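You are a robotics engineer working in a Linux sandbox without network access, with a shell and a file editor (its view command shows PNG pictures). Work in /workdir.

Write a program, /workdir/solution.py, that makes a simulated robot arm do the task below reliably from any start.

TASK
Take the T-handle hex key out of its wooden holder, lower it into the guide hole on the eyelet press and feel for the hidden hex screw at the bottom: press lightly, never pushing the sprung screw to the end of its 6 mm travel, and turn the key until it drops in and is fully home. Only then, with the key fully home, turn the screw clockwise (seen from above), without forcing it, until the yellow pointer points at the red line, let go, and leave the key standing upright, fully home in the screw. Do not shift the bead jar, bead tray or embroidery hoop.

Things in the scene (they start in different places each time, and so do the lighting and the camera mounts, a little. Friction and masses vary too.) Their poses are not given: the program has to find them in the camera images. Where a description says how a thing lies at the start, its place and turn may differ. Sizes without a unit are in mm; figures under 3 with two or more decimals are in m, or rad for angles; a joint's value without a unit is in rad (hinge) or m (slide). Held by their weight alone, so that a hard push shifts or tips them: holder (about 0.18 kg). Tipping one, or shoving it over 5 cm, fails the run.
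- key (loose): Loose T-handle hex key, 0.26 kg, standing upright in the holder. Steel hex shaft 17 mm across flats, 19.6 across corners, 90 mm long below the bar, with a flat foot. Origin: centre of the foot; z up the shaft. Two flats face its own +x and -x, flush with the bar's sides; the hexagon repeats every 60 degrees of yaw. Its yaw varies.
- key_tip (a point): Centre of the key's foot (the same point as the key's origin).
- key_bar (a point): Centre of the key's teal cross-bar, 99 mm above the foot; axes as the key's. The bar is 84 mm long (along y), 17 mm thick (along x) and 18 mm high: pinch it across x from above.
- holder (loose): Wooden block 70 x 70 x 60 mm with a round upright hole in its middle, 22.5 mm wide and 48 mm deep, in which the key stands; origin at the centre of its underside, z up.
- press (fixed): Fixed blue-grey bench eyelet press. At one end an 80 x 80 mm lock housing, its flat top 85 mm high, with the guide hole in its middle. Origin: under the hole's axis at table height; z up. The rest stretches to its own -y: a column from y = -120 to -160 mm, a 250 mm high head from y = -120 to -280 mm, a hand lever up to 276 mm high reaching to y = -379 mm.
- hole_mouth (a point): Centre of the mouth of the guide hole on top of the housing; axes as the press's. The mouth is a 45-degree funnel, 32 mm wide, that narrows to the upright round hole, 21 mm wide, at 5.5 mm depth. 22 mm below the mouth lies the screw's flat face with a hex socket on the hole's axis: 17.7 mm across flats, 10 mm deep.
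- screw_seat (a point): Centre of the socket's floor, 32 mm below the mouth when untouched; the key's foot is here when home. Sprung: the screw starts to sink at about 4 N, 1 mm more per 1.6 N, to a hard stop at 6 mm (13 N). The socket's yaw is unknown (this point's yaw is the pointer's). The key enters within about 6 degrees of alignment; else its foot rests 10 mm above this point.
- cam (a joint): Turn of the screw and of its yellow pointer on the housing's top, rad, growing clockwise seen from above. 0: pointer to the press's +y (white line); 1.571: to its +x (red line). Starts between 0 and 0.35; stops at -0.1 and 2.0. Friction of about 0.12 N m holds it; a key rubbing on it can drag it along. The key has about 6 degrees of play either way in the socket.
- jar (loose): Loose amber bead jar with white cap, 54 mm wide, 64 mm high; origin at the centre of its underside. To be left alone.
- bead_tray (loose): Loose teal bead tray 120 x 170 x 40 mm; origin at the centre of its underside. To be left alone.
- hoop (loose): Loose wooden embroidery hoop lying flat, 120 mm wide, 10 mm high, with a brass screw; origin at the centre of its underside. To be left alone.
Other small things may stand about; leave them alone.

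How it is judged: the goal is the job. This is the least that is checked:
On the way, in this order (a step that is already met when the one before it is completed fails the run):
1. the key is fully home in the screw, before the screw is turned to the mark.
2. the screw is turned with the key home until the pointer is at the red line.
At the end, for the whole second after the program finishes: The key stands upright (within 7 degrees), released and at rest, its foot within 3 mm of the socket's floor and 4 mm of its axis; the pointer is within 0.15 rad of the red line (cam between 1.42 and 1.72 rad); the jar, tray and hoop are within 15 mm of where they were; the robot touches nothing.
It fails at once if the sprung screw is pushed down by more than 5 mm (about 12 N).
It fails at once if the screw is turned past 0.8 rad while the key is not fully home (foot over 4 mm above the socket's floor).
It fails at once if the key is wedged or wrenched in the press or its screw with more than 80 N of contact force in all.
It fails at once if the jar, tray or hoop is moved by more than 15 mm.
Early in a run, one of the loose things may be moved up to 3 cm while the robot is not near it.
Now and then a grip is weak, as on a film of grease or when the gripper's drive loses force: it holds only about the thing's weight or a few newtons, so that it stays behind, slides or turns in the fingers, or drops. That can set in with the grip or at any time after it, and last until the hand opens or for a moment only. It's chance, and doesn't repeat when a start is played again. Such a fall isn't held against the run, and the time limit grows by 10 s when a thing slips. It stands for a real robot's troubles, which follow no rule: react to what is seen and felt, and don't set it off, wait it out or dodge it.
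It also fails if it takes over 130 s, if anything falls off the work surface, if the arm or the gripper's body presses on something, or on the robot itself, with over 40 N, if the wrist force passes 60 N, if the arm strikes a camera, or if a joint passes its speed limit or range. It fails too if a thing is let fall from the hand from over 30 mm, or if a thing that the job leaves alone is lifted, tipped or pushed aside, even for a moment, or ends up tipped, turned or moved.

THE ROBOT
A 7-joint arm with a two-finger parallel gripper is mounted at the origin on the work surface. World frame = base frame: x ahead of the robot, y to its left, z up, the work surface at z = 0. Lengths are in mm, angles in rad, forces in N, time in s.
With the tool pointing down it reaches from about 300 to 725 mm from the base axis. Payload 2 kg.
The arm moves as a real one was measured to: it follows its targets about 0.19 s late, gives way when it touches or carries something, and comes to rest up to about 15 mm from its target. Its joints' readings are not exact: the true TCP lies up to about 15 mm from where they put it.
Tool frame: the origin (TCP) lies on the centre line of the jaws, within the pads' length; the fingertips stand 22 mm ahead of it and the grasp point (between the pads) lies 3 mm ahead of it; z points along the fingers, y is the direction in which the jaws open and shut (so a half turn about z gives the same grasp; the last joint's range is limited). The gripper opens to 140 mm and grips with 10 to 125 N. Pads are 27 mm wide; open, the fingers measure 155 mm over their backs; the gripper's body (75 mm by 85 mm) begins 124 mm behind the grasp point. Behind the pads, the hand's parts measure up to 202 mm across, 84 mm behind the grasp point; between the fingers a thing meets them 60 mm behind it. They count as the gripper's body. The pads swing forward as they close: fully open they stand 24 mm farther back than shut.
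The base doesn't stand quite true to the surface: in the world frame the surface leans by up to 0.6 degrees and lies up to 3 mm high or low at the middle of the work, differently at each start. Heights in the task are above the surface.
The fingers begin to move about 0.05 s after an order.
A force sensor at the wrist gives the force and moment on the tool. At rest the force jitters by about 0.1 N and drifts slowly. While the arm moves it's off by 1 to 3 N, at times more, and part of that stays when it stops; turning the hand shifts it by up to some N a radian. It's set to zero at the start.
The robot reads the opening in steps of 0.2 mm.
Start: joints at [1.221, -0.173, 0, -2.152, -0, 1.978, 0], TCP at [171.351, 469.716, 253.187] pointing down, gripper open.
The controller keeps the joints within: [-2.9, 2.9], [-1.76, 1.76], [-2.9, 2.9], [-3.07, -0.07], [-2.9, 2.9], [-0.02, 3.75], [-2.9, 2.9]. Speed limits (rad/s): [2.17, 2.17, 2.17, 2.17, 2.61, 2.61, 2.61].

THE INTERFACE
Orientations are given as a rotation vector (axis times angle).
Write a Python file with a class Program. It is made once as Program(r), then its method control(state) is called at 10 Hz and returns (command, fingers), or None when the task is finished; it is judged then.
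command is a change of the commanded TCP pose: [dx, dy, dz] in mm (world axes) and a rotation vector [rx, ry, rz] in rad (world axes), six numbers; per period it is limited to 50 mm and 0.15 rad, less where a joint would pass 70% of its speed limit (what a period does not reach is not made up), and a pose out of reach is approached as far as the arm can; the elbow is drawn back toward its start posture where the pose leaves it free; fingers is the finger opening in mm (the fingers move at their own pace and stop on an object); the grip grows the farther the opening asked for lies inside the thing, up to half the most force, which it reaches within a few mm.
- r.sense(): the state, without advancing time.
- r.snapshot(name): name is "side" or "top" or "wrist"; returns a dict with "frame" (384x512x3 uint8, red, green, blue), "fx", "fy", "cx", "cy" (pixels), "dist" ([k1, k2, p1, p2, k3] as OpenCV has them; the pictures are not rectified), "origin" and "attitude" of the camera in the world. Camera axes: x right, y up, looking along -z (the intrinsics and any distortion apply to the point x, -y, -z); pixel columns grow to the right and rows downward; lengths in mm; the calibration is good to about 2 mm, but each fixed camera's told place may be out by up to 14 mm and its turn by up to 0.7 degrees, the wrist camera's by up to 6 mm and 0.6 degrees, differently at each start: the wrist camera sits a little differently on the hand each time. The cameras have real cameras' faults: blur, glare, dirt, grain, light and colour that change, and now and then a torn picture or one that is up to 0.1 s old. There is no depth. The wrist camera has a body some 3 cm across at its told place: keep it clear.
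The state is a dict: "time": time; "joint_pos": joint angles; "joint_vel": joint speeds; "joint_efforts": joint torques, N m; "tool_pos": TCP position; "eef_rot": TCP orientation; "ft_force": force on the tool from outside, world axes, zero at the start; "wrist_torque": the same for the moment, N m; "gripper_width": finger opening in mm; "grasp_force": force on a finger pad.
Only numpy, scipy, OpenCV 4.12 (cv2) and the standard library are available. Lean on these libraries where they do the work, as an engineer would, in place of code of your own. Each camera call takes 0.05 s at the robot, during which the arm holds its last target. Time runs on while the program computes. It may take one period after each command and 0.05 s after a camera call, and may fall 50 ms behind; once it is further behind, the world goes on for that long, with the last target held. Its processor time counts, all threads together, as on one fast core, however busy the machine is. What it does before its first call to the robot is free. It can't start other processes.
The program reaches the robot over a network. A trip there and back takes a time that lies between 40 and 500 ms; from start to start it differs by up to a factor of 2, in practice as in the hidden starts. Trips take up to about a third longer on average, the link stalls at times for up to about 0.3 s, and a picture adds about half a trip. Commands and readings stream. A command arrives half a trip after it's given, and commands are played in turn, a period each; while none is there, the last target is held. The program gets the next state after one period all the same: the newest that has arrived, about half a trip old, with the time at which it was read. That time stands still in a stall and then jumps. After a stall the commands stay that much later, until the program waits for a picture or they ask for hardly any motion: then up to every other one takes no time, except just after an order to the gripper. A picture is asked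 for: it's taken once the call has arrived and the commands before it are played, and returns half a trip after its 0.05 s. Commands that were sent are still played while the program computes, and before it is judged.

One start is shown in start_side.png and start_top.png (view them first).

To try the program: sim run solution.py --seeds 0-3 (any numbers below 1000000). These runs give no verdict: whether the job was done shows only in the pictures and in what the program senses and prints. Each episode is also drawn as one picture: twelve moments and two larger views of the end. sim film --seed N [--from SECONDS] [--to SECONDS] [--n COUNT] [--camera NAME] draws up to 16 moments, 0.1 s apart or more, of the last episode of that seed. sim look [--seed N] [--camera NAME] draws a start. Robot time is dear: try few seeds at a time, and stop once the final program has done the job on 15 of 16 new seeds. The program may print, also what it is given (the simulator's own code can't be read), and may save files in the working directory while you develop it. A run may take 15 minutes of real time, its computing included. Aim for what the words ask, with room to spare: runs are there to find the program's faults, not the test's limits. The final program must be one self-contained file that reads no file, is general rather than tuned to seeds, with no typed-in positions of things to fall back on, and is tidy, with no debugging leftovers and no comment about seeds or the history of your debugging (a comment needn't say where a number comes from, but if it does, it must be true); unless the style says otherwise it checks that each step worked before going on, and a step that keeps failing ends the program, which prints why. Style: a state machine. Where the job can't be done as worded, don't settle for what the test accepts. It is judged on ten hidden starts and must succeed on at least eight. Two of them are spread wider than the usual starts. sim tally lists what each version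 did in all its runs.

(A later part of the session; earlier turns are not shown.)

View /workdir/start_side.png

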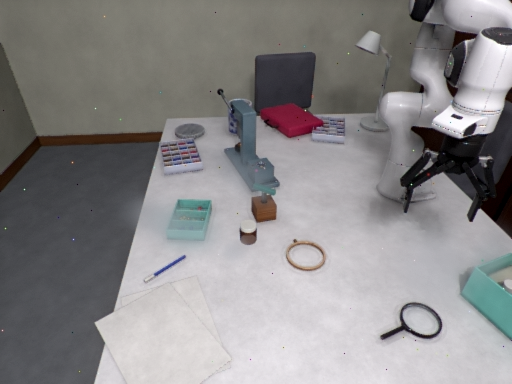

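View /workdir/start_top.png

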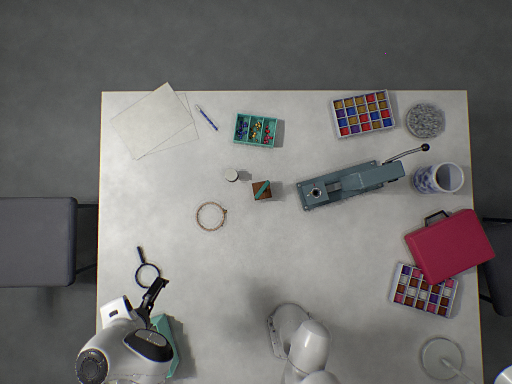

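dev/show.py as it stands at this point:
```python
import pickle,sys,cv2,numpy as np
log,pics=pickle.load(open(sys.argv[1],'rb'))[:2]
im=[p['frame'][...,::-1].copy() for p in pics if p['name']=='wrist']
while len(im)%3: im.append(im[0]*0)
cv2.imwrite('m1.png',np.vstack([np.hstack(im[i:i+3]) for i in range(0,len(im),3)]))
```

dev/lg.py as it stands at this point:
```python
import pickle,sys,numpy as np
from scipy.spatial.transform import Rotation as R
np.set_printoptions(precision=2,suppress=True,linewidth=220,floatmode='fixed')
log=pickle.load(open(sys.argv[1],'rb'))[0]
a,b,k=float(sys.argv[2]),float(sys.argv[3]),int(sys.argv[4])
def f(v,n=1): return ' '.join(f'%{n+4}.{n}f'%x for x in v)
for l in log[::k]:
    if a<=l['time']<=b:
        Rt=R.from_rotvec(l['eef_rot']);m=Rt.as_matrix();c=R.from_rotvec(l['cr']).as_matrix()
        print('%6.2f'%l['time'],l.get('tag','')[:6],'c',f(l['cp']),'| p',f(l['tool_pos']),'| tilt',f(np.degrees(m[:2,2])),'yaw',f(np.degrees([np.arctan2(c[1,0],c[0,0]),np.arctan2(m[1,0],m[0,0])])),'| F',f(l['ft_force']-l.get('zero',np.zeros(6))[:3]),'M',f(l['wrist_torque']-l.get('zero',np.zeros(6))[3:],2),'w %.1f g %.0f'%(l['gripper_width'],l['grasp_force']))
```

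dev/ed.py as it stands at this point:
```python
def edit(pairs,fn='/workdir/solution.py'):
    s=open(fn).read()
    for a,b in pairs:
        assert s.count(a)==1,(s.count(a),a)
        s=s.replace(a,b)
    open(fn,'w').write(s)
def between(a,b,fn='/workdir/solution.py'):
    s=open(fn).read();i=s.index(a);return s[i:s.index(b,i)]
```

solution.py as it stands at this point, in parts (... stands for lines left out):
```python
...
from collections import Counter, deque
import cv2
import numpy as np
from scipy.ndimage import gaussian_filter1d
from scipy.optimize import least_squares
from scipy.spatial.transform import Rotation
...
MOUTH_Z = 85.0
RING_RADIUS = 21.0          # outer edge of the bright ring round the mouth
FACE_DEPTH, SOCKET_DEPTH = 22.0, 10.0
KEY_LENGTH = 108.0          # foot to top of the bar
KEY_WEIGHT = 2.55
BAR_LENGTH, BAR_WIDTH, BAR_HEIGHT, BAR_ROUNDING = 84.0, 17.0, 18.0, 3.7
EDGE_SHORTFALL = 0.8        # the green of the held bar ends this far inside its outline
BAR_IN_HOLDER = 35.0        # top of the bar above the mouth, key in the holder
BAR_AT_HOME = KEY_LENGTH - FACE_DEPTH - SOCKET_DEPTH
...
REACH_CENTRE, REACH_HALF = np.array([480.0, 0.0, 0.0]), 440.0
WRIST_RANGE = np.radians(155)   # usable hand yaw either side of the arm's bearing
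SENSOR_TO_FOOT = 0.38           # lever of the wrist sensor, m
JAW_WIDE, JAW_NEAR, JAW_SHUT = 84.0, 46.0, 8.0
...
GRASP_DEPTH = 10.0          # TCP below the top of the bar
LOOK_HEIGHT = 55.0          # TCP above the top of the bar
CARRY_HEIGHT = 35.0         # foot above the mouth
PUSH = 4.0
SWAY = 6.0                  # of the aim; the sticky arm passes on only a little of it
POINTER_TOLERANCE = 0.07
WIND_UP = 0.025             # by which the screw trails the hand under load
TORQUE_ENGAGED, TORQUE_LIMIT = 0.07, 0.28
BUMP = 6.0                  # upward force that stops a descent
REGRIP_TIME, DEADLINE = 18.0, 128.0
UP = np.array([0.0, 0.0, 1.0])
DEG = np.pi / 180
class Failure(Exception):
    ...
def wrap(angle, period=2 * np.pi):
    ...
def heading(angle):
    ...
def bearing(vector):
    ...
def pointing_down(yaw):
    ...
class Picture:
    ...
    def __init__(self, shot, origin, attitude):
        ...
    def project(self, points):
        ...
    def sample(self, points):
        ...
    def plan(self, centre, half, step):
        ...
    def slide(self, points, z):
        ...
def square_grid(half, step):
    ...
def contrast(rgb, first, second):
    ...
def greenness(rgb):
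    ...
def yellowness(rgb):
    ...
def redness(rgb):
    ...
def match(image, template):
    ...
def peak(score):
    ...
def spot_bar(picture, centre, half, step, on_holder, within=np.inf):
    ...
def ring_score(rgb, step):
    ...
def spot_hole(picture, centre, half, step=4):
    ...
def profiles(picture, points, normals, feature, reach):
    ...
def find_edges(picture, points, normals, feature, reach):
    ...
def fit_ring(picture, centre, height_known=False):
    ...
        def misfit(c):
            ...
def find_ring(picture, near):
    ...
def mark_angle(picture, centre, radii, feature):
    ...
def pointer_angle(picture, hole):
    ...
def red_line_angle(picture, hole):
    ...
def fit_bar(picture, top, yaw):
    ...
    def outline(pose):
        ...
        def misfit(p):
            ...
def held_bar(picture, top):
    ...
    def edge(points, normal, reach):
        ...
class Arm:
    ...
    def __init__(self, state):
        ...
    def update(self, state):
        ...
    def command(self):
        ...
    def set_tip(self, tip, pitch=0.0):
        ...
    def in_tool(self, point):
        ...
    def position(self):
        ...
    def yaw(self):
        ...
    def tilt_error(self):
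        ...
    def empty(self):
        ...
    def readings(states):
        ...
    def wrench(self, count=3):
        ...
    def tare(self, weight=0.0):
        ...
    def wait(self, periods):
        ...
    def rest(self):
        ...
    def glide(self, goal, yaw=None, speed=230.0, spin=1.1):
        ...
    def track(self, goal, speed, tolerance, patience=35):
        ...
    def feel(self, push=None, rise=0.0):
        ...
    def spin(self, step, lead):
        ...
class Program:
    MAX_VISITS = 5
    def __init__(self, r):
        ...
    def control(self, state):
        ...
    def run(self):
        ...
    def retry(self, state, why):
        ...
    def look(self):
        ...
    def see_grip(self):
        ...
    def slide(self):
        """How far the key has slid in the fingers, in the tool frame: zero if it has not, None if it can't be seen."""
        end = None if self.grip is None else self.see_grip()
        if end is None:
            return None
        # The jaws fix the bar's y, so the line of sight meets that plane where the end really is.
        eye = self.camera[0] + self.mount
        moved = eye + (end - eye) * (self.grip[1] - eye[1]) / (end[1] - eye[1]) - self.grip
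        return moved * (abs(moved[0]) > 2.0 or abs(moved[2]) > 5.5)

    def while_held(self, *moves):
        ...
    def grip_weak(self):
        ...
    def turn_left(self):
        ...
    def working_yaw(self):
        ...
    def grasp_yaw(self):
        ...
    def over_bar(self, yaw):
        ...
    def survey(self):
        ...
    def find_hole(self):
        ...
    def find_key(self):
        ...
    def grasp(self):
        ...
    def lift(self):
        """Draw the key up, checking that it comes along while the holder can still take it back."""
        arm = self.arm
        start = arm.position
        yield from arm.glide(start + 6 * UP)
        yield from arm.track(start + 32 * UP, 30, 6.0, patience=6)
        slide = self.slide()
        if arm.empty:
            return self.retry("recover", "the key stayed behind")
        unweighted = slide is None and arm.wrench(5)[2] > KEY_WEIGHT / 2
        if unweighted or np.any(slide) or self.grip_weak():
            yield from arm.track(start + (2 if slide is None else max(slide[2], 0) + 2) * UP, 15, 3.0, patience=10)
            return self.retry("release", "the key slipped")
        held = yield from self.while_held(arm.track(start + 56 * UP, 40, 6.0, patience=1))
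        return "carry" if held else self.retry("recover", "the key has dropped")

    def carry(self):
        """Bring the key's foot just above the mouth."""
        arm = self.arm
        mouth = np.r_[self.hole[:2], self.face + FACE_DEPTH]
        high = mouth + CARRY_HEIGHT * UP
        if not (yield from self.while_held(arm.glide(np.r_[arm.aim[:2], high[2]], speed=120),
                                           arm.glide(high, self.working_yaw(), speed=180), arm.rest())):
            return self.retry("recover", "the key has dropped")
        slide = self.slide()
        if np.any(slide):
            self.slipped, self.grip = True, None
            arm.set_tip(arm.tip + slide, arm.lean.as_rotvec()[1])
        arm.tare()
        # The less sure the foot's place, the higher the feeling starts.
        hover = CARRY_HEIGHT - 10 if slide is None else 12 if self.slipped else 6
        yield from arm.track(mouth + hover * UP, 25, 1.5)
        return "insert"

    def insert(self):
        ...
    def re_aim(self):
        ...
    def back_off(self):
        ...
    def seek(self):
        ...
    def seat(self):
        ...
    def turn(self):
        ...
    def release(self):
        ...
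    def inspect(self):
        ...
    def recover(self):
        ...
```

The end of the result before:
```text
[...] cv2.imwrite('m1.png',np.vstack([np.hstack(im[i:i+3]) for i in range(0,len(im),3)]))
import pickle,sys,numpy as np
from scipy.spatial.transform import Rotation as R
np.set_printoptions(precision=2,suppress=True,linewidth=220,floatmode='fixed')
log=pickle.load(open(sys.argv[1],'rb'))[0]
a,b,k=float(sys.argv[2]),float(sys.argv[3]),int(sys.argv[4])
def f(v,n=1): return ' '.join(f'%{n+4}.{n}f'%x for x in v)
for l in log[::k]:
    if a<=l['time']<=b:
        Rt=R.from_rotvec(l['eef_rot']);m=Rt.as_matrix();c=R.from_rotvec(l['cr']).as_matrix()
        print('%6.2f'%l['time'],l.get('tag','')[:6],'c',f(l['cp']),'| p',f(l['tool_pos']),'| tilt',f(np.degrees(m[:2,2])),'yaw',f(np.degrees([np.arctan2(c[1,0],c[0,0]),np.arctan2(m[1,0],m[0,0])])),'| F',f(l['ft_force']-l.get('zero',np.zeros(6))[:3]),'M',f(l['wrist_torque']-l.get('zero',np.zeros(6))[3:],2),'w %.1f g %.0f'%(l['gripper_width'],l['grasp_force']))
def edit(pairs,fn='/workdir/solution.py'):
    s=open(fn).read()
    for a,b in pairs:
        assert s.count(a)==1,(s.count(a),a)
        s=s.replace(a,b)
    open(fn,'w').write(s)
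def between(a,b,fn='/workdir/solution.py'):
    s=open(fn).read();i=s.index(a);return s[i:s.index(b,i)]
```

```bash
cd /workdir && python3 dev/show.py data/r_1216882.pkl && cp m1.png m25.png && python3 dev/show.py data/r_8620811.pkl; python3 - <<E
import pickle
for f in ['1216882','8620811']:
    log,pics=pickle.load(open(f'data/r_{f}.pkl','rb'))
    print([(p['tag'],round(p['st']['time'],1)) for p in pics if p['name']=='wrist'])
E
python3 dev/lg.py data/r_1216882.pkl 14 30 2
```

View /workdir/m25.png

View /workdir/m1.png

```text
[('find_hole', 7.6), ('find_hole', 12.4), ('find_key', 17.0), ('grasp', 23.1), ('lift', 25.7), ('find_key', 31.3), ('grasp', 37.1), ('lift', 39.8), ('carry', 46.1), ('inspect', 52.2), ('grasp', 57.8), ('back_off', 61.5), ('seat', 77.3), ('inspect', 91.7)]
[('find_hole', 5.5), ('find_hole', 9.7), ('find_key', 13.0), ('find_key', 14.8), ('grasp', 22.6), ('lift', 25.1), ('carry', 30.1), ('inspect', 37.4), ('grasp', 42.8), ('back_off', 46.5), ('back_off', 60.9), ('seat', 74.9), ('inspect', 87.3)]
 14.07 find_k c 500.1  22.5 191.4 | p 531.9 -131.5 200.9 | tilt  -1.0   0.7 yaw   8.6 -37.3 | F  -0.5   0.1   0.1 M   0.00   0.07  -0.02 w 84.1 g 0
 14.33 find_k c 494.7  57.3 189.0 | p 523.3 -81.1 197.9 | tilt  -1.2   0.5 yaw  18.7 -23.1 | F   0.3   1.6   1.3 M  -0.00   0.06  -0.01 w 84.1 g 0
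 14.44 find_k c 490.1  87.1 186.9 | p 519.5 -59.7 196.4 | tilt  -1.2   0.4 yaw  27.3 -16.9 | F   0.3   0.8   0.9 M   0.01   0.05  -0.00 w 84.1 g 0
 14.76 find_k c 486.5 110.5 185.3 | p 508.4   1.8 192.3 | tilt  -1.2  -0.1 yaw  34.0   1.1 | F  -0.7   0.5  -0.8 M   0.01   0.03   0.00 w 84.1 g 0
 14.97 find_k c 484.1 125.7 184.3 | p 501.6  39.2 189.8 | tilt  -1.1  -0.4 yaw  38.4  12.2 | F   0.9   2.0   1.0 M   0.04   0.04   0.03 w 84.1 g 0
 15.15 find_k c 483.3 131.1 183.9 | p 497.2  62.0 188.3 | tilt  -1.1  -0.6 yaw  40.0  18.9 | F  -0.2   0.0   0.1 M  -0.02   0.03  -0.01 w 84.1 g 0
 15.32 find_k c 483.3 131.1 183.9 | p 493.8  82.1 187.0 | tilt  -1.0  -0.7 yaw  40.0  25.6 | F  -0.8  -0.0  -0.1 M  -0.02   0.02  -0.01 w 84.1 g 0
 15.53 find_k c 483.3 131.1 183.9 | p 489.1 107.3 186.1 | tilt  -0.9  -0.7 yaw  40.0  32.7 | F   0.1   0.4   0.2 M   0.05   0.04   0.00 w 84.1 g 0
 15.67 find_k c 483.3 131.1 183.9 | p 486.6 118.9 185.9 | tilt  -0.8  -0.8 yaw  40.0  36.0 | F   0.3   0.5   0.1 M   0.05   0.03   0.00 w 84.1 g 0
 15.96 find_k c 483.3 131.1 183.9 | p 484.2 129.5 185.9 | tilt  -0.7  -0.8 yaw  40.0  39.1 | F  -0.1   0.5  -0.1 M   0.03   0.02   0.01 w 84.1 g 0
 16.13 find_k c 483.3 131.1 183.9 | p 484.2 129.4 185.9 | tilt  -0.7  -0.7 yaw  40.0  39.4 | F  -0.3   0.3  -0.1 M   0.01   0.03  -0.00 w 84.1 g 0
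 17.12 grasp c 493.0 124.7 176.8 | p 484.1 129.8 186.0 | tilt  -0.8  -0.5 yaw  39.9  39.4 | F  -0.3   0.3  -0.0 M  -0.01   0.02  -0.01 w 84.1 g 0
 17.26 grasp c 507.9 114.7 165.8 | p 484.0 129.8 186.0 | tilt  -0.8  -0.5 yaw  39.7  39.4 | F  -0.3   0.2   0.2 M  -0.01   0.02  -0.01 w 84.1 g 0
 17.50 grasp c 510.8 112.8 163.7 | p 484.1 129.8 186.0 | tilt  -0.8  -0.5 yaw  39.6  39.4 | F  -0.2   0.5  -0.2 M   0.02   0.02  -0.01 w 72.1 g 0
 17.68 grasp c 510.8 112.8 163.7 | p 486.5 127.7 185.3 | tilt  -0.5  -0.4 yaw  39.6  39.3 | F  -0.3   0.7   0.3 M   0.04   0.07   0.00 w 46.0 g 0
 17.90 grasp c 510.8 112.8 163.7 | p 494.5 118.8 175.4 | tilt  -0.4  -0.1 yaw  39.6  39.0 | F  -0.4   0.5  -0.1 M  -0.07   0.04  -0.00 w 46.0 g 0
 18.08 grasp c 510.8 112.8 163.7 | p 500.3 114.1 167.4 | tilt  -0.5   0.1 yaw  39.6  38.9 | F  -0.2   0.5   0.1 M  -0.05   0.01   0.00 w 46.0 g 0
 18.29 grasp c 510.8 112.8 163.7 | p 504.1 112.2 164.1 | tilt  -0.7   0.1 yaw  39.6  38.8 | F   0.2   0.2  -0.1 M  -0.06   0.01  -0.01 w 46.0 g 0
 18.51 grasp c 510.8 112.8 163.7 | p 505.2 112.5 164.6 | tilt  -0.6   0.1 yaw  39.6  38.8 | F  -0.4   0.5   0.0 M  -0.03   0.03   0.00 w 46.0 g 0
 18.68 grasp c 513.4 112.8 160.5 | p 505.3 112.7 164.8 | tilt  -0.6   0.2 yaw  39.6  38.8 | F  -0.2   0.0  -0.1 M   0.01   0.00   0.00 w 46.0 g 0
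 18.89 grasp c 514.3 112.8 154.1 | p 505.3 112.7 164.8 | tilt  -0.6   0.2 yaw  39.6  38.8 | F  -0.2  -0.1  -0.0 M   0.00   0.00  -0.00 w 46.0 g 0
 19.09 grasp c 515.2 112.8 147.7 | p 505.2 112.7 164.8 | tilt  -0.6   0.2 yaw  39.6  38.8 | F  -0.1  -0.0   0.1 M  -0.01   0.01   0.01 w 46.0 g 0
 19.30 grasp c 516.1 112.8 141.3 | p 505.2 112.8 164.8 | tilt  -0.6   0.2 yaw  39.6  38.8 | F  -0.3  -0.0   0.3 M  -0.01   0.04  -0.01 w 46.0 g 0
 19.50 grasp c 515.7 112.5 134.9 | p 507.7 113.4 162.8 | tilt  -0.3   0.3 yaw  39.6  38.8 | F  -0.5   0.0   0.3 M  -0.00   0.01  -0.00 w 46.0 g 0
 19.62 grasp c 515.5 112.2 128.5 | p 509.1 113.7 159.4 | tilt  -0.3   0.3 yaw  39.6  38.8 | F  -0.1  -0.1   0.6 M  -0.01   0.02   0.00 w 46.0 g 0
 19.89 grasp c 514.1 111.7 122.1 | p 512.2 114.4 151.2 | tilt  -0.2   0.3 yaw  39.6  38.8 | F   0.4   0.4  -0.3 M  -0.01   0.01   0.01 w 46.0 g 0
 20.12 grasp c 512.8 111.3 116.7 | p 514.2 114.6 144.4 | tilt  -0.2   0.3 yaw  39.6  38.9 | F   0.4  -0.2   0.2 M  -0.01   0.01  -0.00 w 46.0 g 0
 20.30 grasp c 512.2 111.1 116.7 | p 514.5 114.4 138.5 | tilt  -0.2   0.2 yaw  39.6  39.0 | F   0.3   0.0  -0.4 M   0.01   0.02  -0.00 w 46.0 g 0
 20.52 grasp c 511.8 111.1 116.7 | p 514.0 114.0 131.4 | tilt  -0.2   0.2 yaw  39.6  39.0 | F   0.1   0.1   0.5 M  -0.00   0.02   0.01 w 46.0 g 0
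 20.69 grasp c 511.8 111.1 116.7 | p 513.0 113.6 125.7 | tilt  -0.2   0.1 yaw  39.6  39.1 | F   0.1   0.1   0.3 M   0.01   0.02   0.01 w 46.0 g 0
 20.91 grasp c 512.2 111.2 116.7 | p 511.5 113.1 120.4 | tilt  -0.3   0.1 yaw  39.6  39.1 | F  -0.2  -0.2  -0.1 M  -0.01   0.03   0.00 w 46.0 g 0
 21.12 grasp c 512.3 111.2 115.7 | p 511.1 113.0 119.6 | tilt  -0.3   0.0 yaw  39.6  39.1 | F  -0.1   0.0   2.6 M  -0.00   0.00  -0.00 w 46.0 g 0
 21.30 grasp c 512.3 111.2 115.7 | p 511.3 113.1 119.6 | tilt  -0.2   0.0 yaw  39.6  39.1 | F   0.1  -0.0   2.6 M   0.01  -0.01  -0.00 w 46.0 g 0
 21.51 grasp c 512.3 111.2 115.7 | p 511.4 113.2 119.6 | tilt  -0.2   0.0 yaw  39.6  39.1 | F  -0.0   0.2   2.5 M   0.01  -0.01   0.00 w 46.0 g 0
 21.69 grasp c 512.3 111.2 115.7 | p 511.7 113.2 119.6 | tilt  -0.1   0.1 yaw  39.6  39.2 | F   0.3   0.2   2.6 M   0.01  -0.02   0.00 w 38.1 g 0
 21.87 grasp c 512.3 111.2 115.7 | p 511.6 113.1 119.1 | tilt  -0.1   0.1 yaw  39.6  39.2 | F  -0.0  -0.1   2.5 M   0.00   0.01  -0.01 w 24.1 g 0
 22.02 grasp c 512.3 111.2 115.7 | p 511.5 113.1 119.0 | tilt  -0.1   0.1 yaw  39.6  39.2 | F  -0.0  -0.1   2.6 M   0.00  -0.00  -0.01 w 19.0 g 0
 22.31 lift c 512.2 111.8 118.2 | p 512.0 113.2 119.3 | tilt  -0.0   0.0 yaw  39.6  39.2 | F  -0.1  -0.1   3.4 M   0.01   0.11   0.00 w 14.7 g 62
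 23.25 lift c 511.9 113.3 125.3 | p 512.0 113.3 119.3 | tilt  -0.0   0.0 yaw  39.6  39.2 | F  -0.2   0.1   3.6 M   0.01   0.10  -0.01 w 14.7 g 62
 23.45 lift c 511.9 113.3 131.3 | p 512.0 113.3 119.3 | tilt  -0.0   0.0 yaw  39.6  39.2 | F  -0.0  -0.0   3.8 M   0.01   0.10  -0.00 w 14.7 g 62
 23.66 lift c 511.9 113.4 137.3 | p 512.0 113.1 119.2 | tilt  -0.0   0.0 yaw  39.6  39.2 | F   0.3   0.2   1.3 M   0.01  -0.04   0.00 w 16.1 g 21
 23.81 lift c 511.9 113.4 143.3 | p 512.0 113.1 119.2 | tilt  -0.0   0.0 yaw  39.6  39.2 | F  -0.0   0.2   1.1 M   0.01  -0.03  -0.01 w 16.1 g 21
 24.04 lift c 511.1 113.2 149.3 | p 513.6 113.6 120.6 | tilt   0.2   0.1 yaw  39.6  39.2 | F  -0.3   0.5   0.6 M  -0.00   0.04   0.00 w 16.1 g 20
 24.24 lift c 509.8 112.7 155.3 | p 515.4 114.4 124.6 | tilt   0.4   0.1 yaw  39.6  39.2 | F  -0.5   0.1   0.9 M   0.05   0.13  -0.00 w 16.1 g 18
 24.42 lift c 509.1 112.4 157.3 | p 515.8 114.6 129.9 | tilt   0.4   0.1 yaw  39.6  39.3 | F  -0.3   0.3   1.0 M   0.08   0.13  -0.01 w 16.1 g 16
 24.61 lift c 508.4 112.3 157.3 | p 515.9 114.6 136.2 | tilt   0.4   0.1 yaw  39.6  39.3 | F  -0.0   0.3   1.0 M   0.05   0.09   0.01 w 15.9 g 20
 24.82 lift c 508.1 112.4 157.3 | p 515.3 113.9 142.9 | tilt   0.4   0.1 yaw  39.6  39.2 | F   0.2   0.2   1.0 M  -0.01   0.03   0.01 w 15.7 g 20
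 25.05 lift c 506.7 112.4 155.8 | p 514.7 113.4 148.8 | tilt   0.3   0.1 yaw  39.6  39.2 | F  -0.2   0.4   6.2 M   0.04   0.19   0.03 w 12.1 g 2
 25.85 lift c 506.2 112.3 152.8 | p 514.7 113.6 153.0 | tilt   0.5   0.1 yaw  39.6  39.2 | F   0.1  -0.1   2.5 M   0.01   0.03  -0.01 w 8.0 g 0
 26.01 lift c 505.8 112.3 149.8 | p 514.7 113.6 153.0 | tilt   0.5   0.1 yaw  39.6  39.2 | F   0.2  -0.2   2.5 M   0.01   0.03  -0.00 w 8.0 g 0
 26.32 lift c 505.5 112.3 147.9 | p 514.3 113.5 152.9 | tilt   0.4   0.1 yaw  39.6  39.2 | F   0.2   0.1   2.6 M   0.00   0.03  -0.00 w 8.0 g 0
 26.52 lift c 505.4 112.3 147.9 | p 513.8 113.5 152.8 | tilt   0.3   0.0 yaw  39.6  39.2 | F  -0.1   0.2   2.6 M   0.01   0.03   0.00 w 8.0 g 0
 26.68 lift c 505.2 112.3 147.9 | p 513.6 113.4 152.5 | tilt   0.3   0.0 yaw  39.6  39.2 | F  -0.2   0.0   2.5 M   0.02  -0.00  -0.01 w 8.0 g 0
 26.91 lift c 505.8 112.5 147.9 | p 511.9 113.0 150.8 | tilt   0.1  -0.0 yaw  39.6  39.2 | F   0.1  -0.0   2.7 M   0.01   0.02  -0.00 w 8.0 g 0
 27.09 lift c 506.1 112.5 147.9 | p 511.4 113.0 150.2 | tilt   0.0  -0.0 yaw  39.6  39.2 | F   0.1   0.1   2.4 M   0.01   0.00  -0.00 w 8.0 g 0
 27.29 lift c 506.2 112.6 141.9 | p 511.4 112.9 150.2 | tilt   0.0  -0.0 yaw  39.6  39.2 | F   0.1  -0.0   2.7 M   0.00   0.01  -0.01 w 8.0 g 0
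 27.52 releas c 506.2 112.6 141.9 | p 511.4 112.9 150.2 | tilt   0.0  -0.0 yaw  39.6  39.2 | F   0.1   0.1   2.6 M  -0.00   0.01  -0.01 w 8.0 g 0
 27.68 releas c 506.2 112.6 141.9 | p 511.4 113.0 150.2 | tilt   0.0  -0.0 yaw  39.6  39.2 | F   0.2   0.1   2.5 M   0.00   0.01  -0.00 w 8.0 g 0
 27.86 releas c 506.2 112.6 141.9 | p 511.2 112.9 149.8 | tilt  -0.0  -0.0 yaw  39.6  39.2 | F   0.0   0.0   3.2 M   0.01  -0.03  -0.01 w 8.0 g 0
 28.12 releas c 506.2 112.6 141.9 | p 510.6 113.2 148.8 | tilt  -0.1  -0.1 yaw  39.6  39.3 | F  -1.0   0.6   5.7 M   0.00   0.30   0.01 w 17.1 g 2
 28.31 releas c 506.2 112.6 141.9 | p 510.4 113.6 148.7 | tilt  -0.2  -0.1 yaw  39.6  39.3 | F  -1.0   0.7   5.4 M   0.16   0.27  -0.01 w 21.7 g 1
 28.48 releas c 506.2 112.6 141.9 | p 510.2 113.7 148.5 | tilt  -0.2  -0.1 yaw  39.6  39.3 | F   0.1   0.4   3.1 M   0.06  -0.08  -0.01 w 29.9 g 0
 28.71 releas c 507.0 112.7 148.6 | p 508.9 112.6 145.2 | tilt  -0.6  -0.1 yaw  39.6  39.2 | F   0.1   0.2   2.4 M   0.01  -0.01   0.00 w 83.6 g 0
 28.88 releas c 508.5 112.9 161.0 | p 508.7 112.4 144.5 | tilt  -0.6  -0.2 yaw  39.6  39.2 | F   0.1   0.2   2.5 M   0.01  -0.01   0.00 w 84.1 g 0
 29.11 releas c 509.3 113.0 167.7 | p 508.7 112.5 144.6 | tilt  -0.6  -0.2 yaw  39.6  39.2 | F  -0.0   0.2   2.4 M   0.01  -0.02  -0.01 w 84.1 g 0
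 29.29 find_k c 503.7 120.5 175.8 | p 508.7 112.4 144.5 | tilt  -0.6  -0.2 yaw  39.6  39.2 | F  -0.0   0.0   2.5 M   0.01  -0.03   0.01 w 84.1 g 0
 29.46 find_k c 498.2 128.0 183.9 | p 509.2 112.6 145.2 | tilt  -0.5  -0.1 yaw  39.6  39.2 | F   0.2  -0.0   2.4 M  -0.00   0.01   0.01 w 84.1 g 0
 29.71 find_k c 498.2 128.0 183.9 | p 514.9 113.8 155.9 | tilt   0.5   0.1 yaw  39.6  39.2 | F   0.5  -0.2   2.3 M   0.01   0.01  -0.01 w 84.1 g 0
 29.88 find_k c 498.2 128.0 183.9 | p 515.6 114.4 163.1 | tilt   0.8   0.1 yaw  39.6  39.3 | F   0.3  -0.3   2.7 M  -0.02   0.00  -0.01 w 84.1 g 0
```

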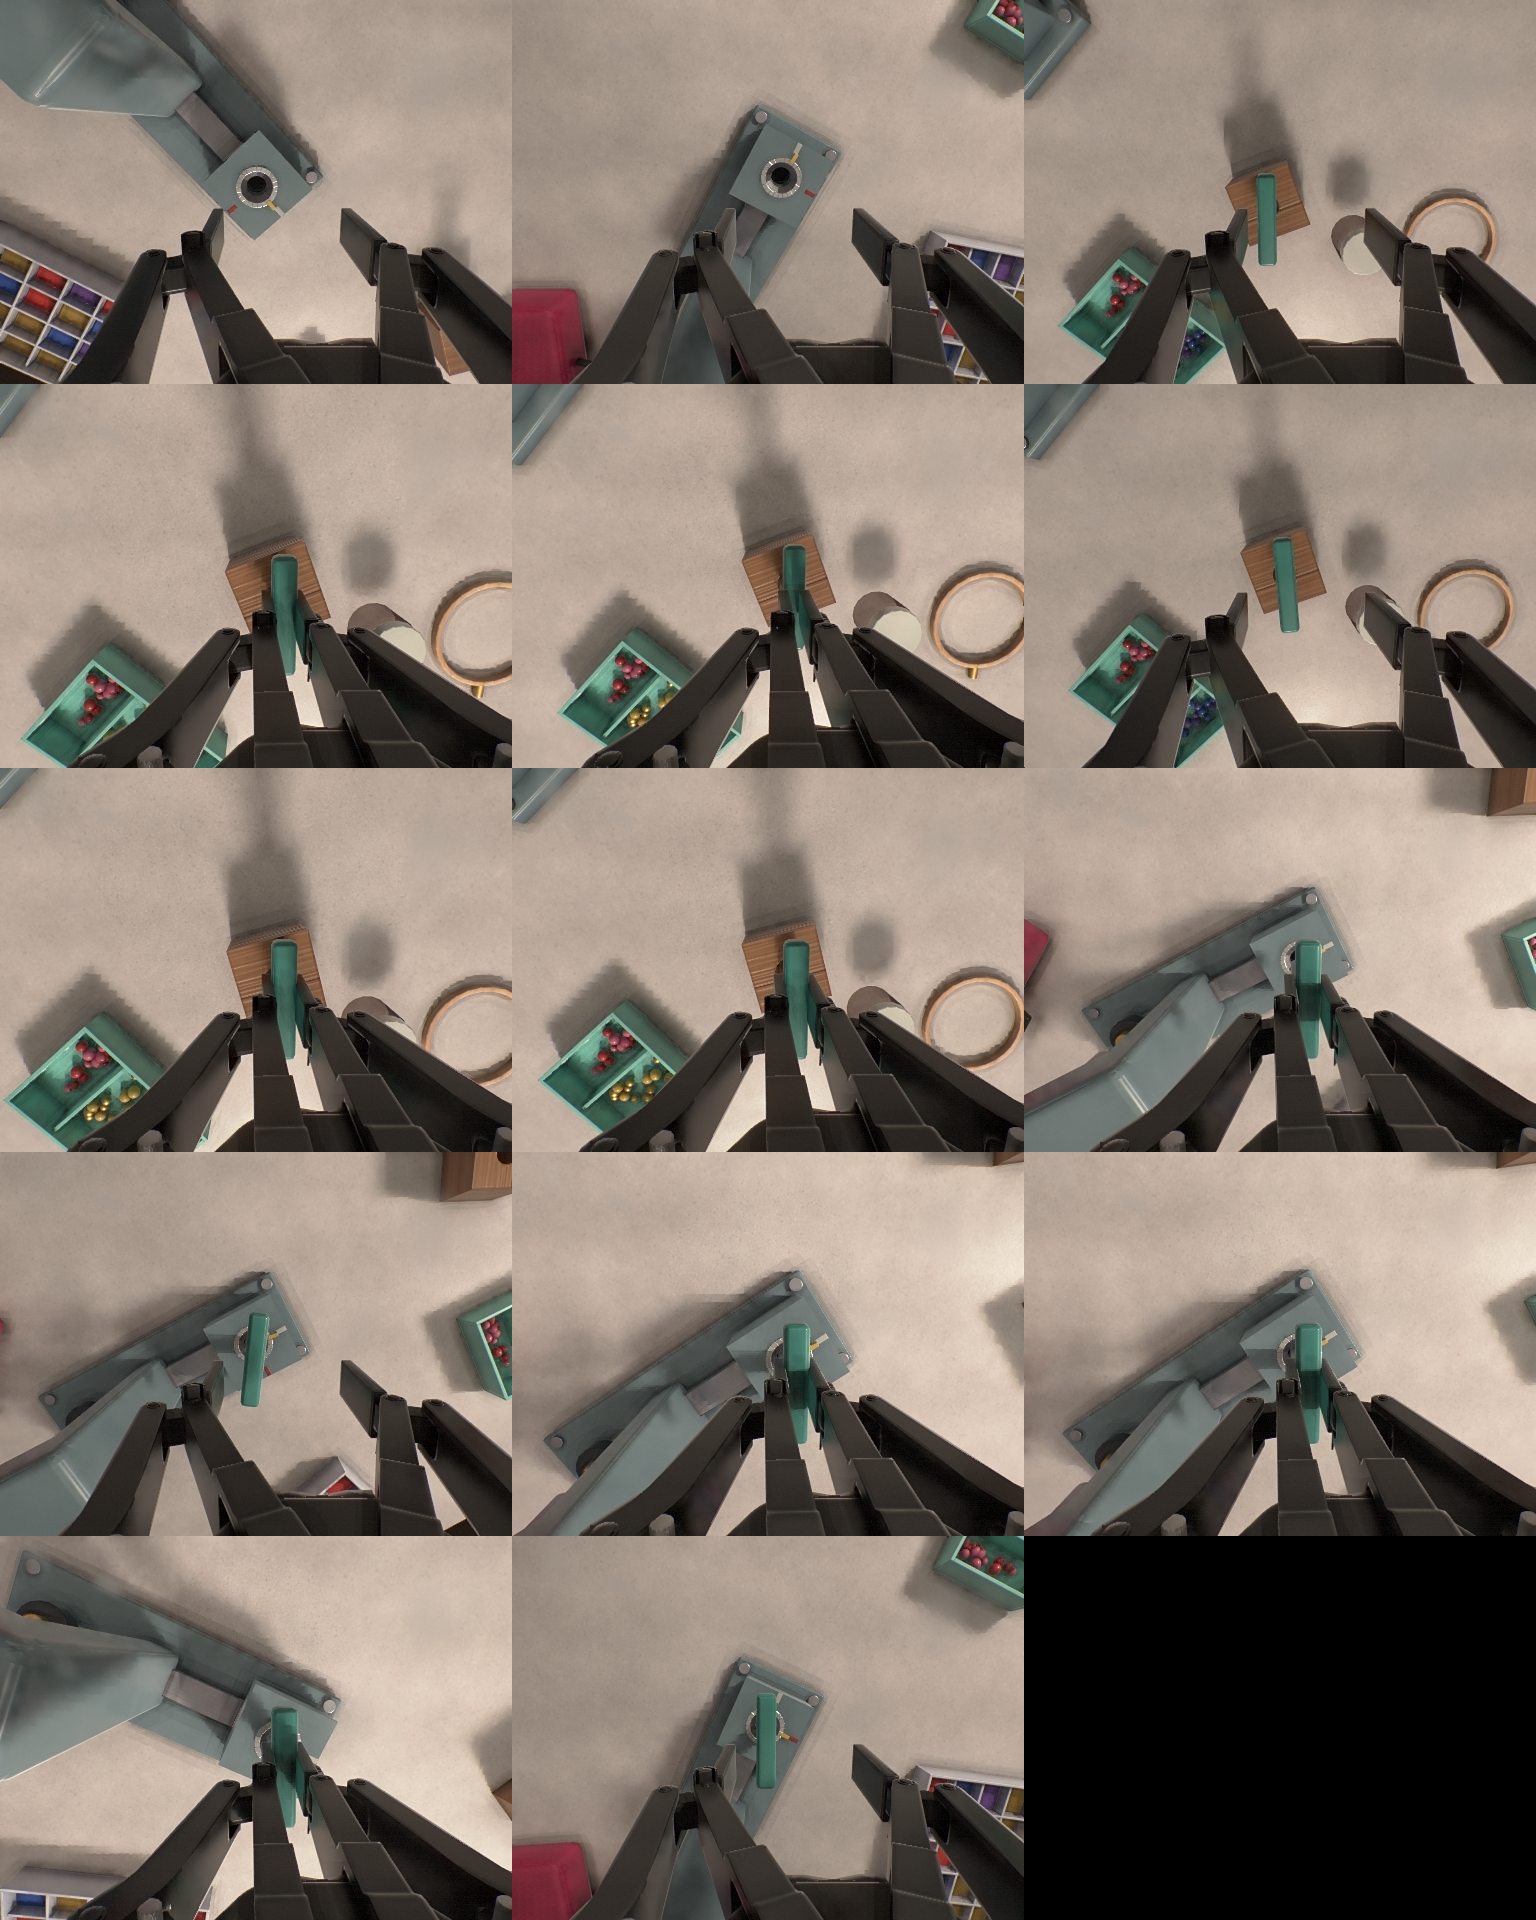

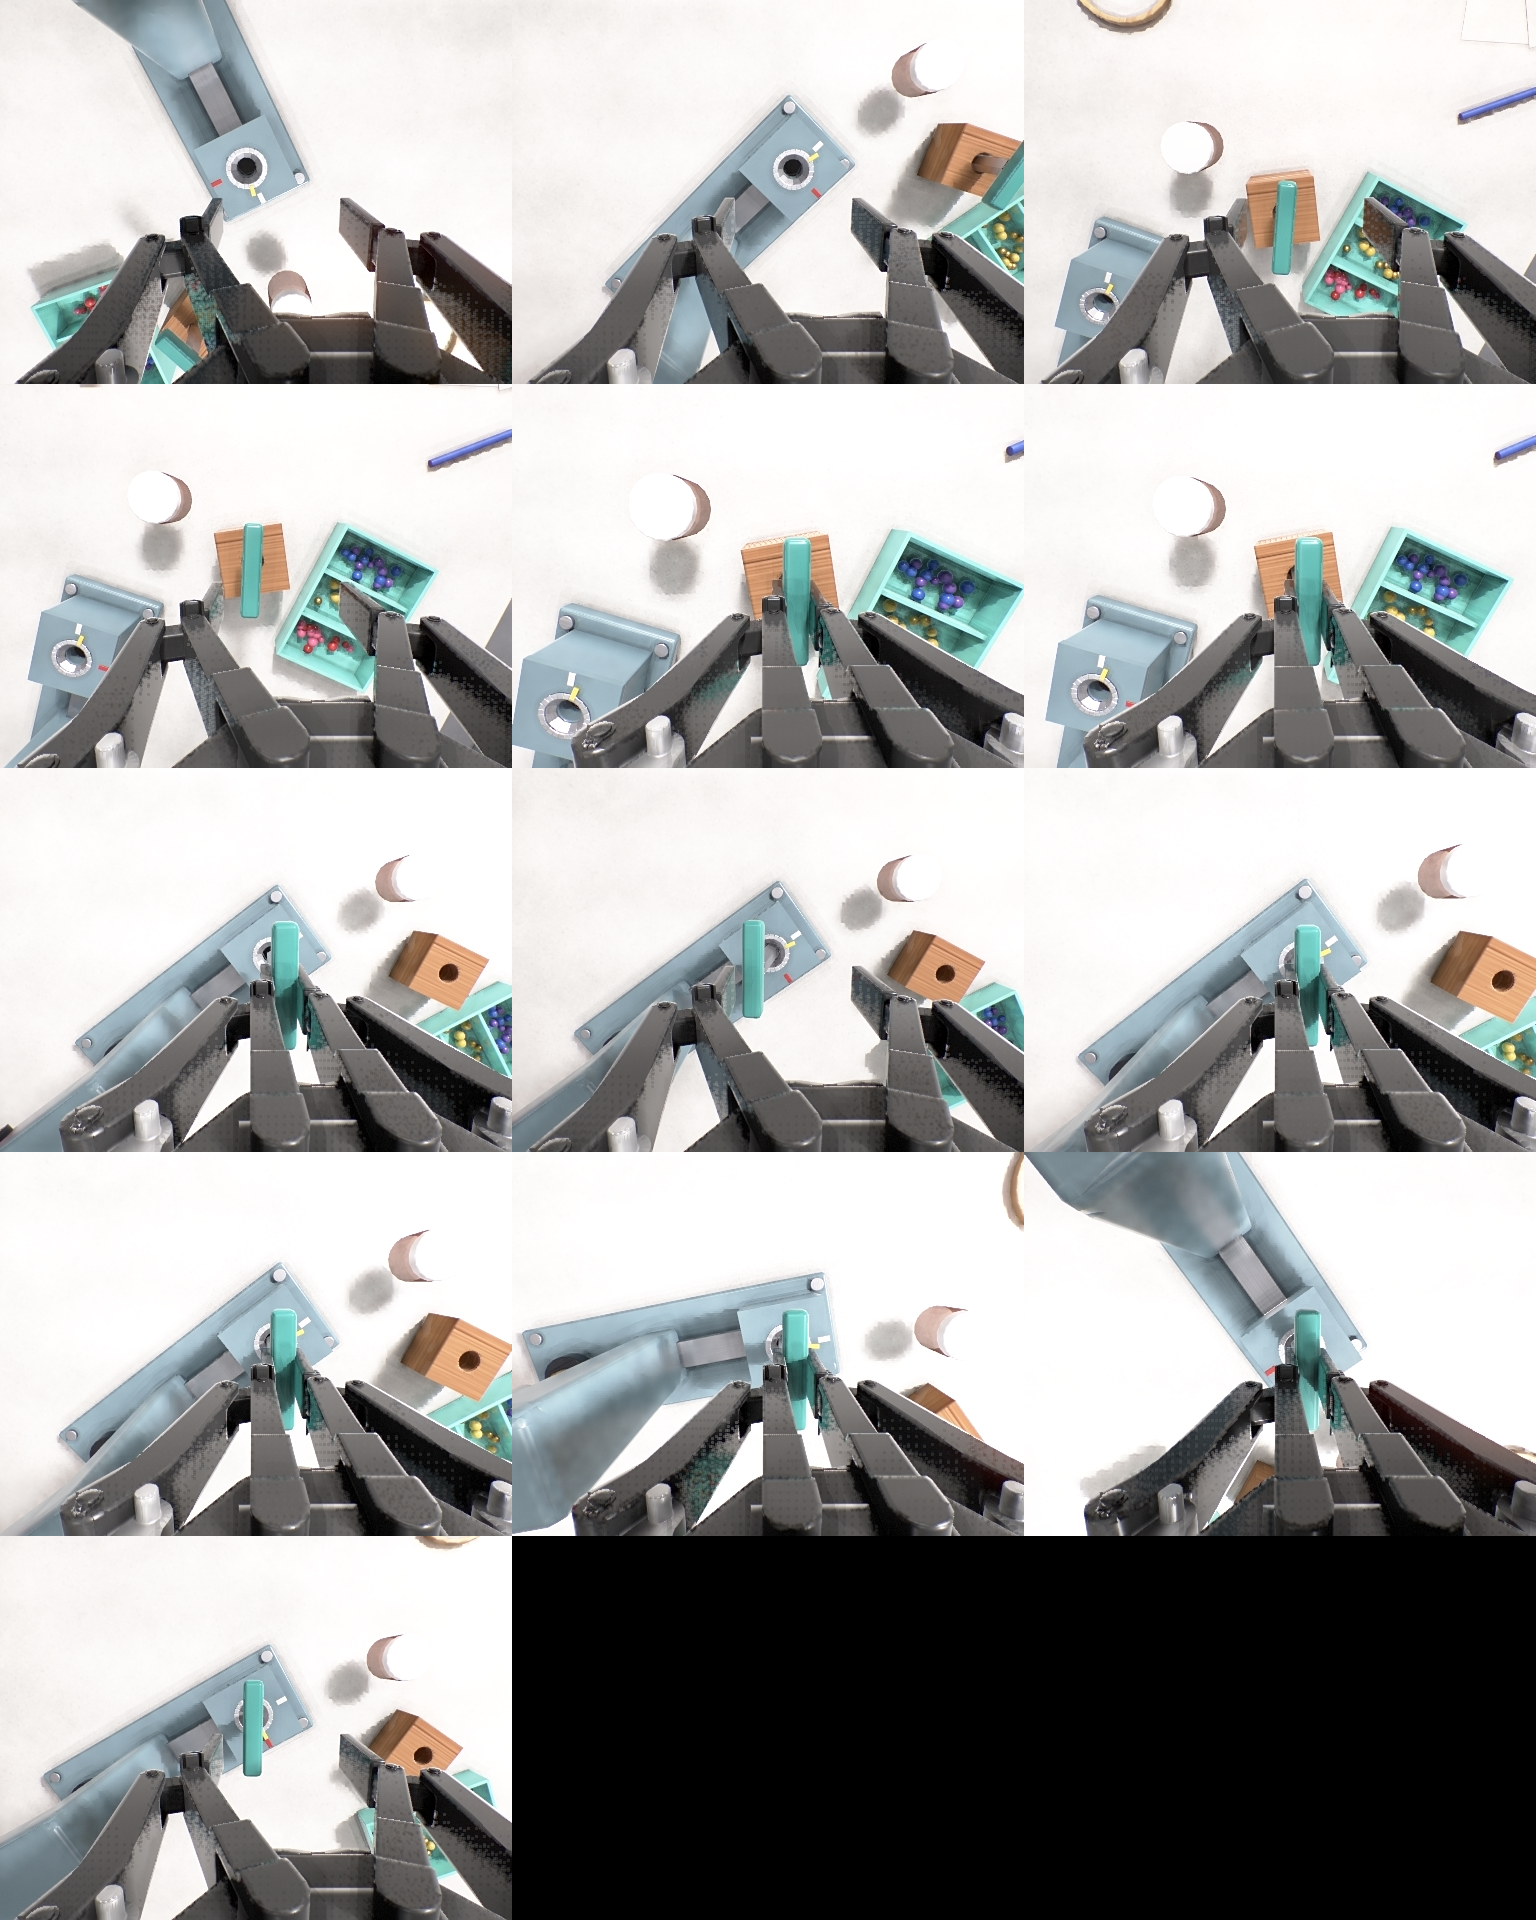

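```bash
cd /workdir && python3 - <<'E'
import pickle
log,pics=pickle.load(open('data/r_1216882.pkl','rb'))
print([(round(l['time'],1),l['f']) for l in log if 22<l['time']<28][::4])
import sys; sys.path.insert(0,'dev')
from ed import edit
edit([("abs(moved[0]) > 2.0 or","abs(moved[0]) > 2.8 or"),
("""        slide = self.slide()
        if arm.empty:
            return self.retry("recover", "the key stayed behind")
        unweighted""","""        slide = self.slide()
        yield   # for readings as new as the picture
        if arm.empty:
            return self.retry("recover", "the key stayed behind")
        unweighted""")])
E
cat dev/inject.py dev/inj1.py; sim tally | tail -20; python3 -m pyflakes solution.py 2>/dev/null; for c in $(grep -oE '^[A-Z_, ]+ =' solution.py | tr -d '=,' ); do n=$(grep -cw $c solution.py); [ $n -lt 2 ] && echo unused $c; done
```

```text
[(22.0, np.float64(8.0)), (23.2, np.float64(8.0)), (23.7, np.float64(8.0)), (24.0, np.float64(8.0)), (24.4, np.float64(8.0)), (24.8, np.float64(8.0)), (25.9, np.float64(8.0)), (26.3, np.float64(8.0)), (26.7, np.float64(8.0)), (27.1, np.float64(8.0)), (27.5, np.float64(17.25)), (27.9, np.float64(84.0))]

_Logged = Program
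class Program(_Logged):
    """Weak grips for testing: the jaws are eased; 'grease' also hides this from the readings."""
    def control(s, st):
        if not hasattr(s, '_plan'):
            s._plan = None; s._on = None; s._n = 0; s._over = False
        if s._plan is None and s.hole is not None:
            s._plan = PLANS[_next_plan() % len(PLANS)]; print('INJECT', s._plan)
        if s._plan and not s._over:
            state, delay, length, jaw, hide = s._plan
            if s._on is None and s.state == state:
                s._n += 1
                if s._n > delay: s._on = 0; print('   weak from', st['time'])
            if s._on is not None:
                s._on += 1
                if s.arm.jaw > 18: s._over = True
                elif hide and st['gripper_width'] > 13 and s._on <= length + 8: st = dict(st, grasp_force=61.0, gripper_width=14.7)
        out = super().control(st)
        if out is not None and s._on is not None and not s._over and s._on <= s._plan[2]:
            # with the key gone from between them the jaws would shut
            out = (out[0], s._plan[3])
        return out
def _next_plan():
    for i in range(100):
        try: _os.mkdir('/workdir/data/plan_%d' % i); return i
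        except FileExistsError: pass
PLANS=[('insert',15,6,17.3,True),('seek',3,999,17.0,False),('carry',45,1,17.3,True),('turn',30,999,17.3,True)]

_Logged = Program
class Program(_Logged):
    """Weak grips for testing: the jaws are eased; 'grease' also hides this from the readings."""
    def control(s, st):
        if not hasattr(s, '_plan'):
            s._plan = None; s._on = None; s._n = 0; s._over = False
        if s._plan is None and s.hole is not None:
            s._plan = PLANS[_next_plan() % len(PLANS)]; print('INJECT', s._plan)
        if s._plan and not s._over:
            state, delay, length, jaw, hide = s._plan
            if s._on is None and s.state == state:
                s._n += 1
                if s._n > delay: s._on = 0; print('   weak from', st['time'])
            if s._on is not None:
                s._on += 1
                if s.arm.jaw > 18: s._over = True
                elif hide and st['gripper_width'] > 13 and s._on <= length + 8: st = dict(st, grasp_force=61.0, gripper_width=14.7)
        out = super().control(st)
        if out is not None and s._on is not None and not s._over and s._on <= s._plan[2]:
            # with the key gone from between them the jaws would shut
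            out = (out[0], s._plan[3])
        return out
def _next_plan():
    for i in range(100):
        try: _os.mkdir('/workdir/data/plan_%d' % i); return i
        except FileExistsError: pass
version 1, dev/p0.py: 2 runs, on seeds 0-1; peak wrist force 0 N, highest fall 0 mm, largest shift of a thing to be left alone 0 mm
version 2, dev/p1.py: 1 runs, on seeds 0; peak wrist force 14 N, highest fall 9 mm, largest shift of a thing to be left alone 82 mm
version 3, dev/p2.py: 3 runs, on seeds 0-2; peak wrist force 4 N, highest fall 0 mm, largest shift of a thing to be left alone 7 mm
version 4, dev/logged.py: 4 runs, on seeds 3-6; peak wrist force 5 N, highest fall 5 mm, largest shift of a thing to be left alone 2 mm
version 5, dev/logged.py: 8 runs, on seeds 7-14; peak wrist force 5 N, highest fall 0 mm, largest shift of a thing to be left alone 2 mm
version 6, dev/logged.py: 4 runs, on seeds 15-18; peak wrist force 4 N, highest fall 0 mm, largest shift of a thing to be left alone 3 mm
version 7, dev/logged.py: 4 runs, on seeds 19-22; peak wrist force 49 N, highest fall 7 mm, largest shift of a thing to be left alone 6 mm
version 8, dev/logged.py: 4 runs, on seeds 20-23; peak wrist force 4 N, highest fall 6 mm, largest shift of a thing to be left alone 1 mm
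version 9, dev/logged.py: 3 runs, on seeds 21-23; peak wrist force 5 N, highest fall 0 mm, largest shift of a thing to be left alone 1 mm
version 10, dev/logged.py: 4 runs, on seeds 24-27; peak wrist force 4 N, highest fall 30 mm, largest shift of a thing to be left alone 2 mm
The program as it stands hasn't run.
```

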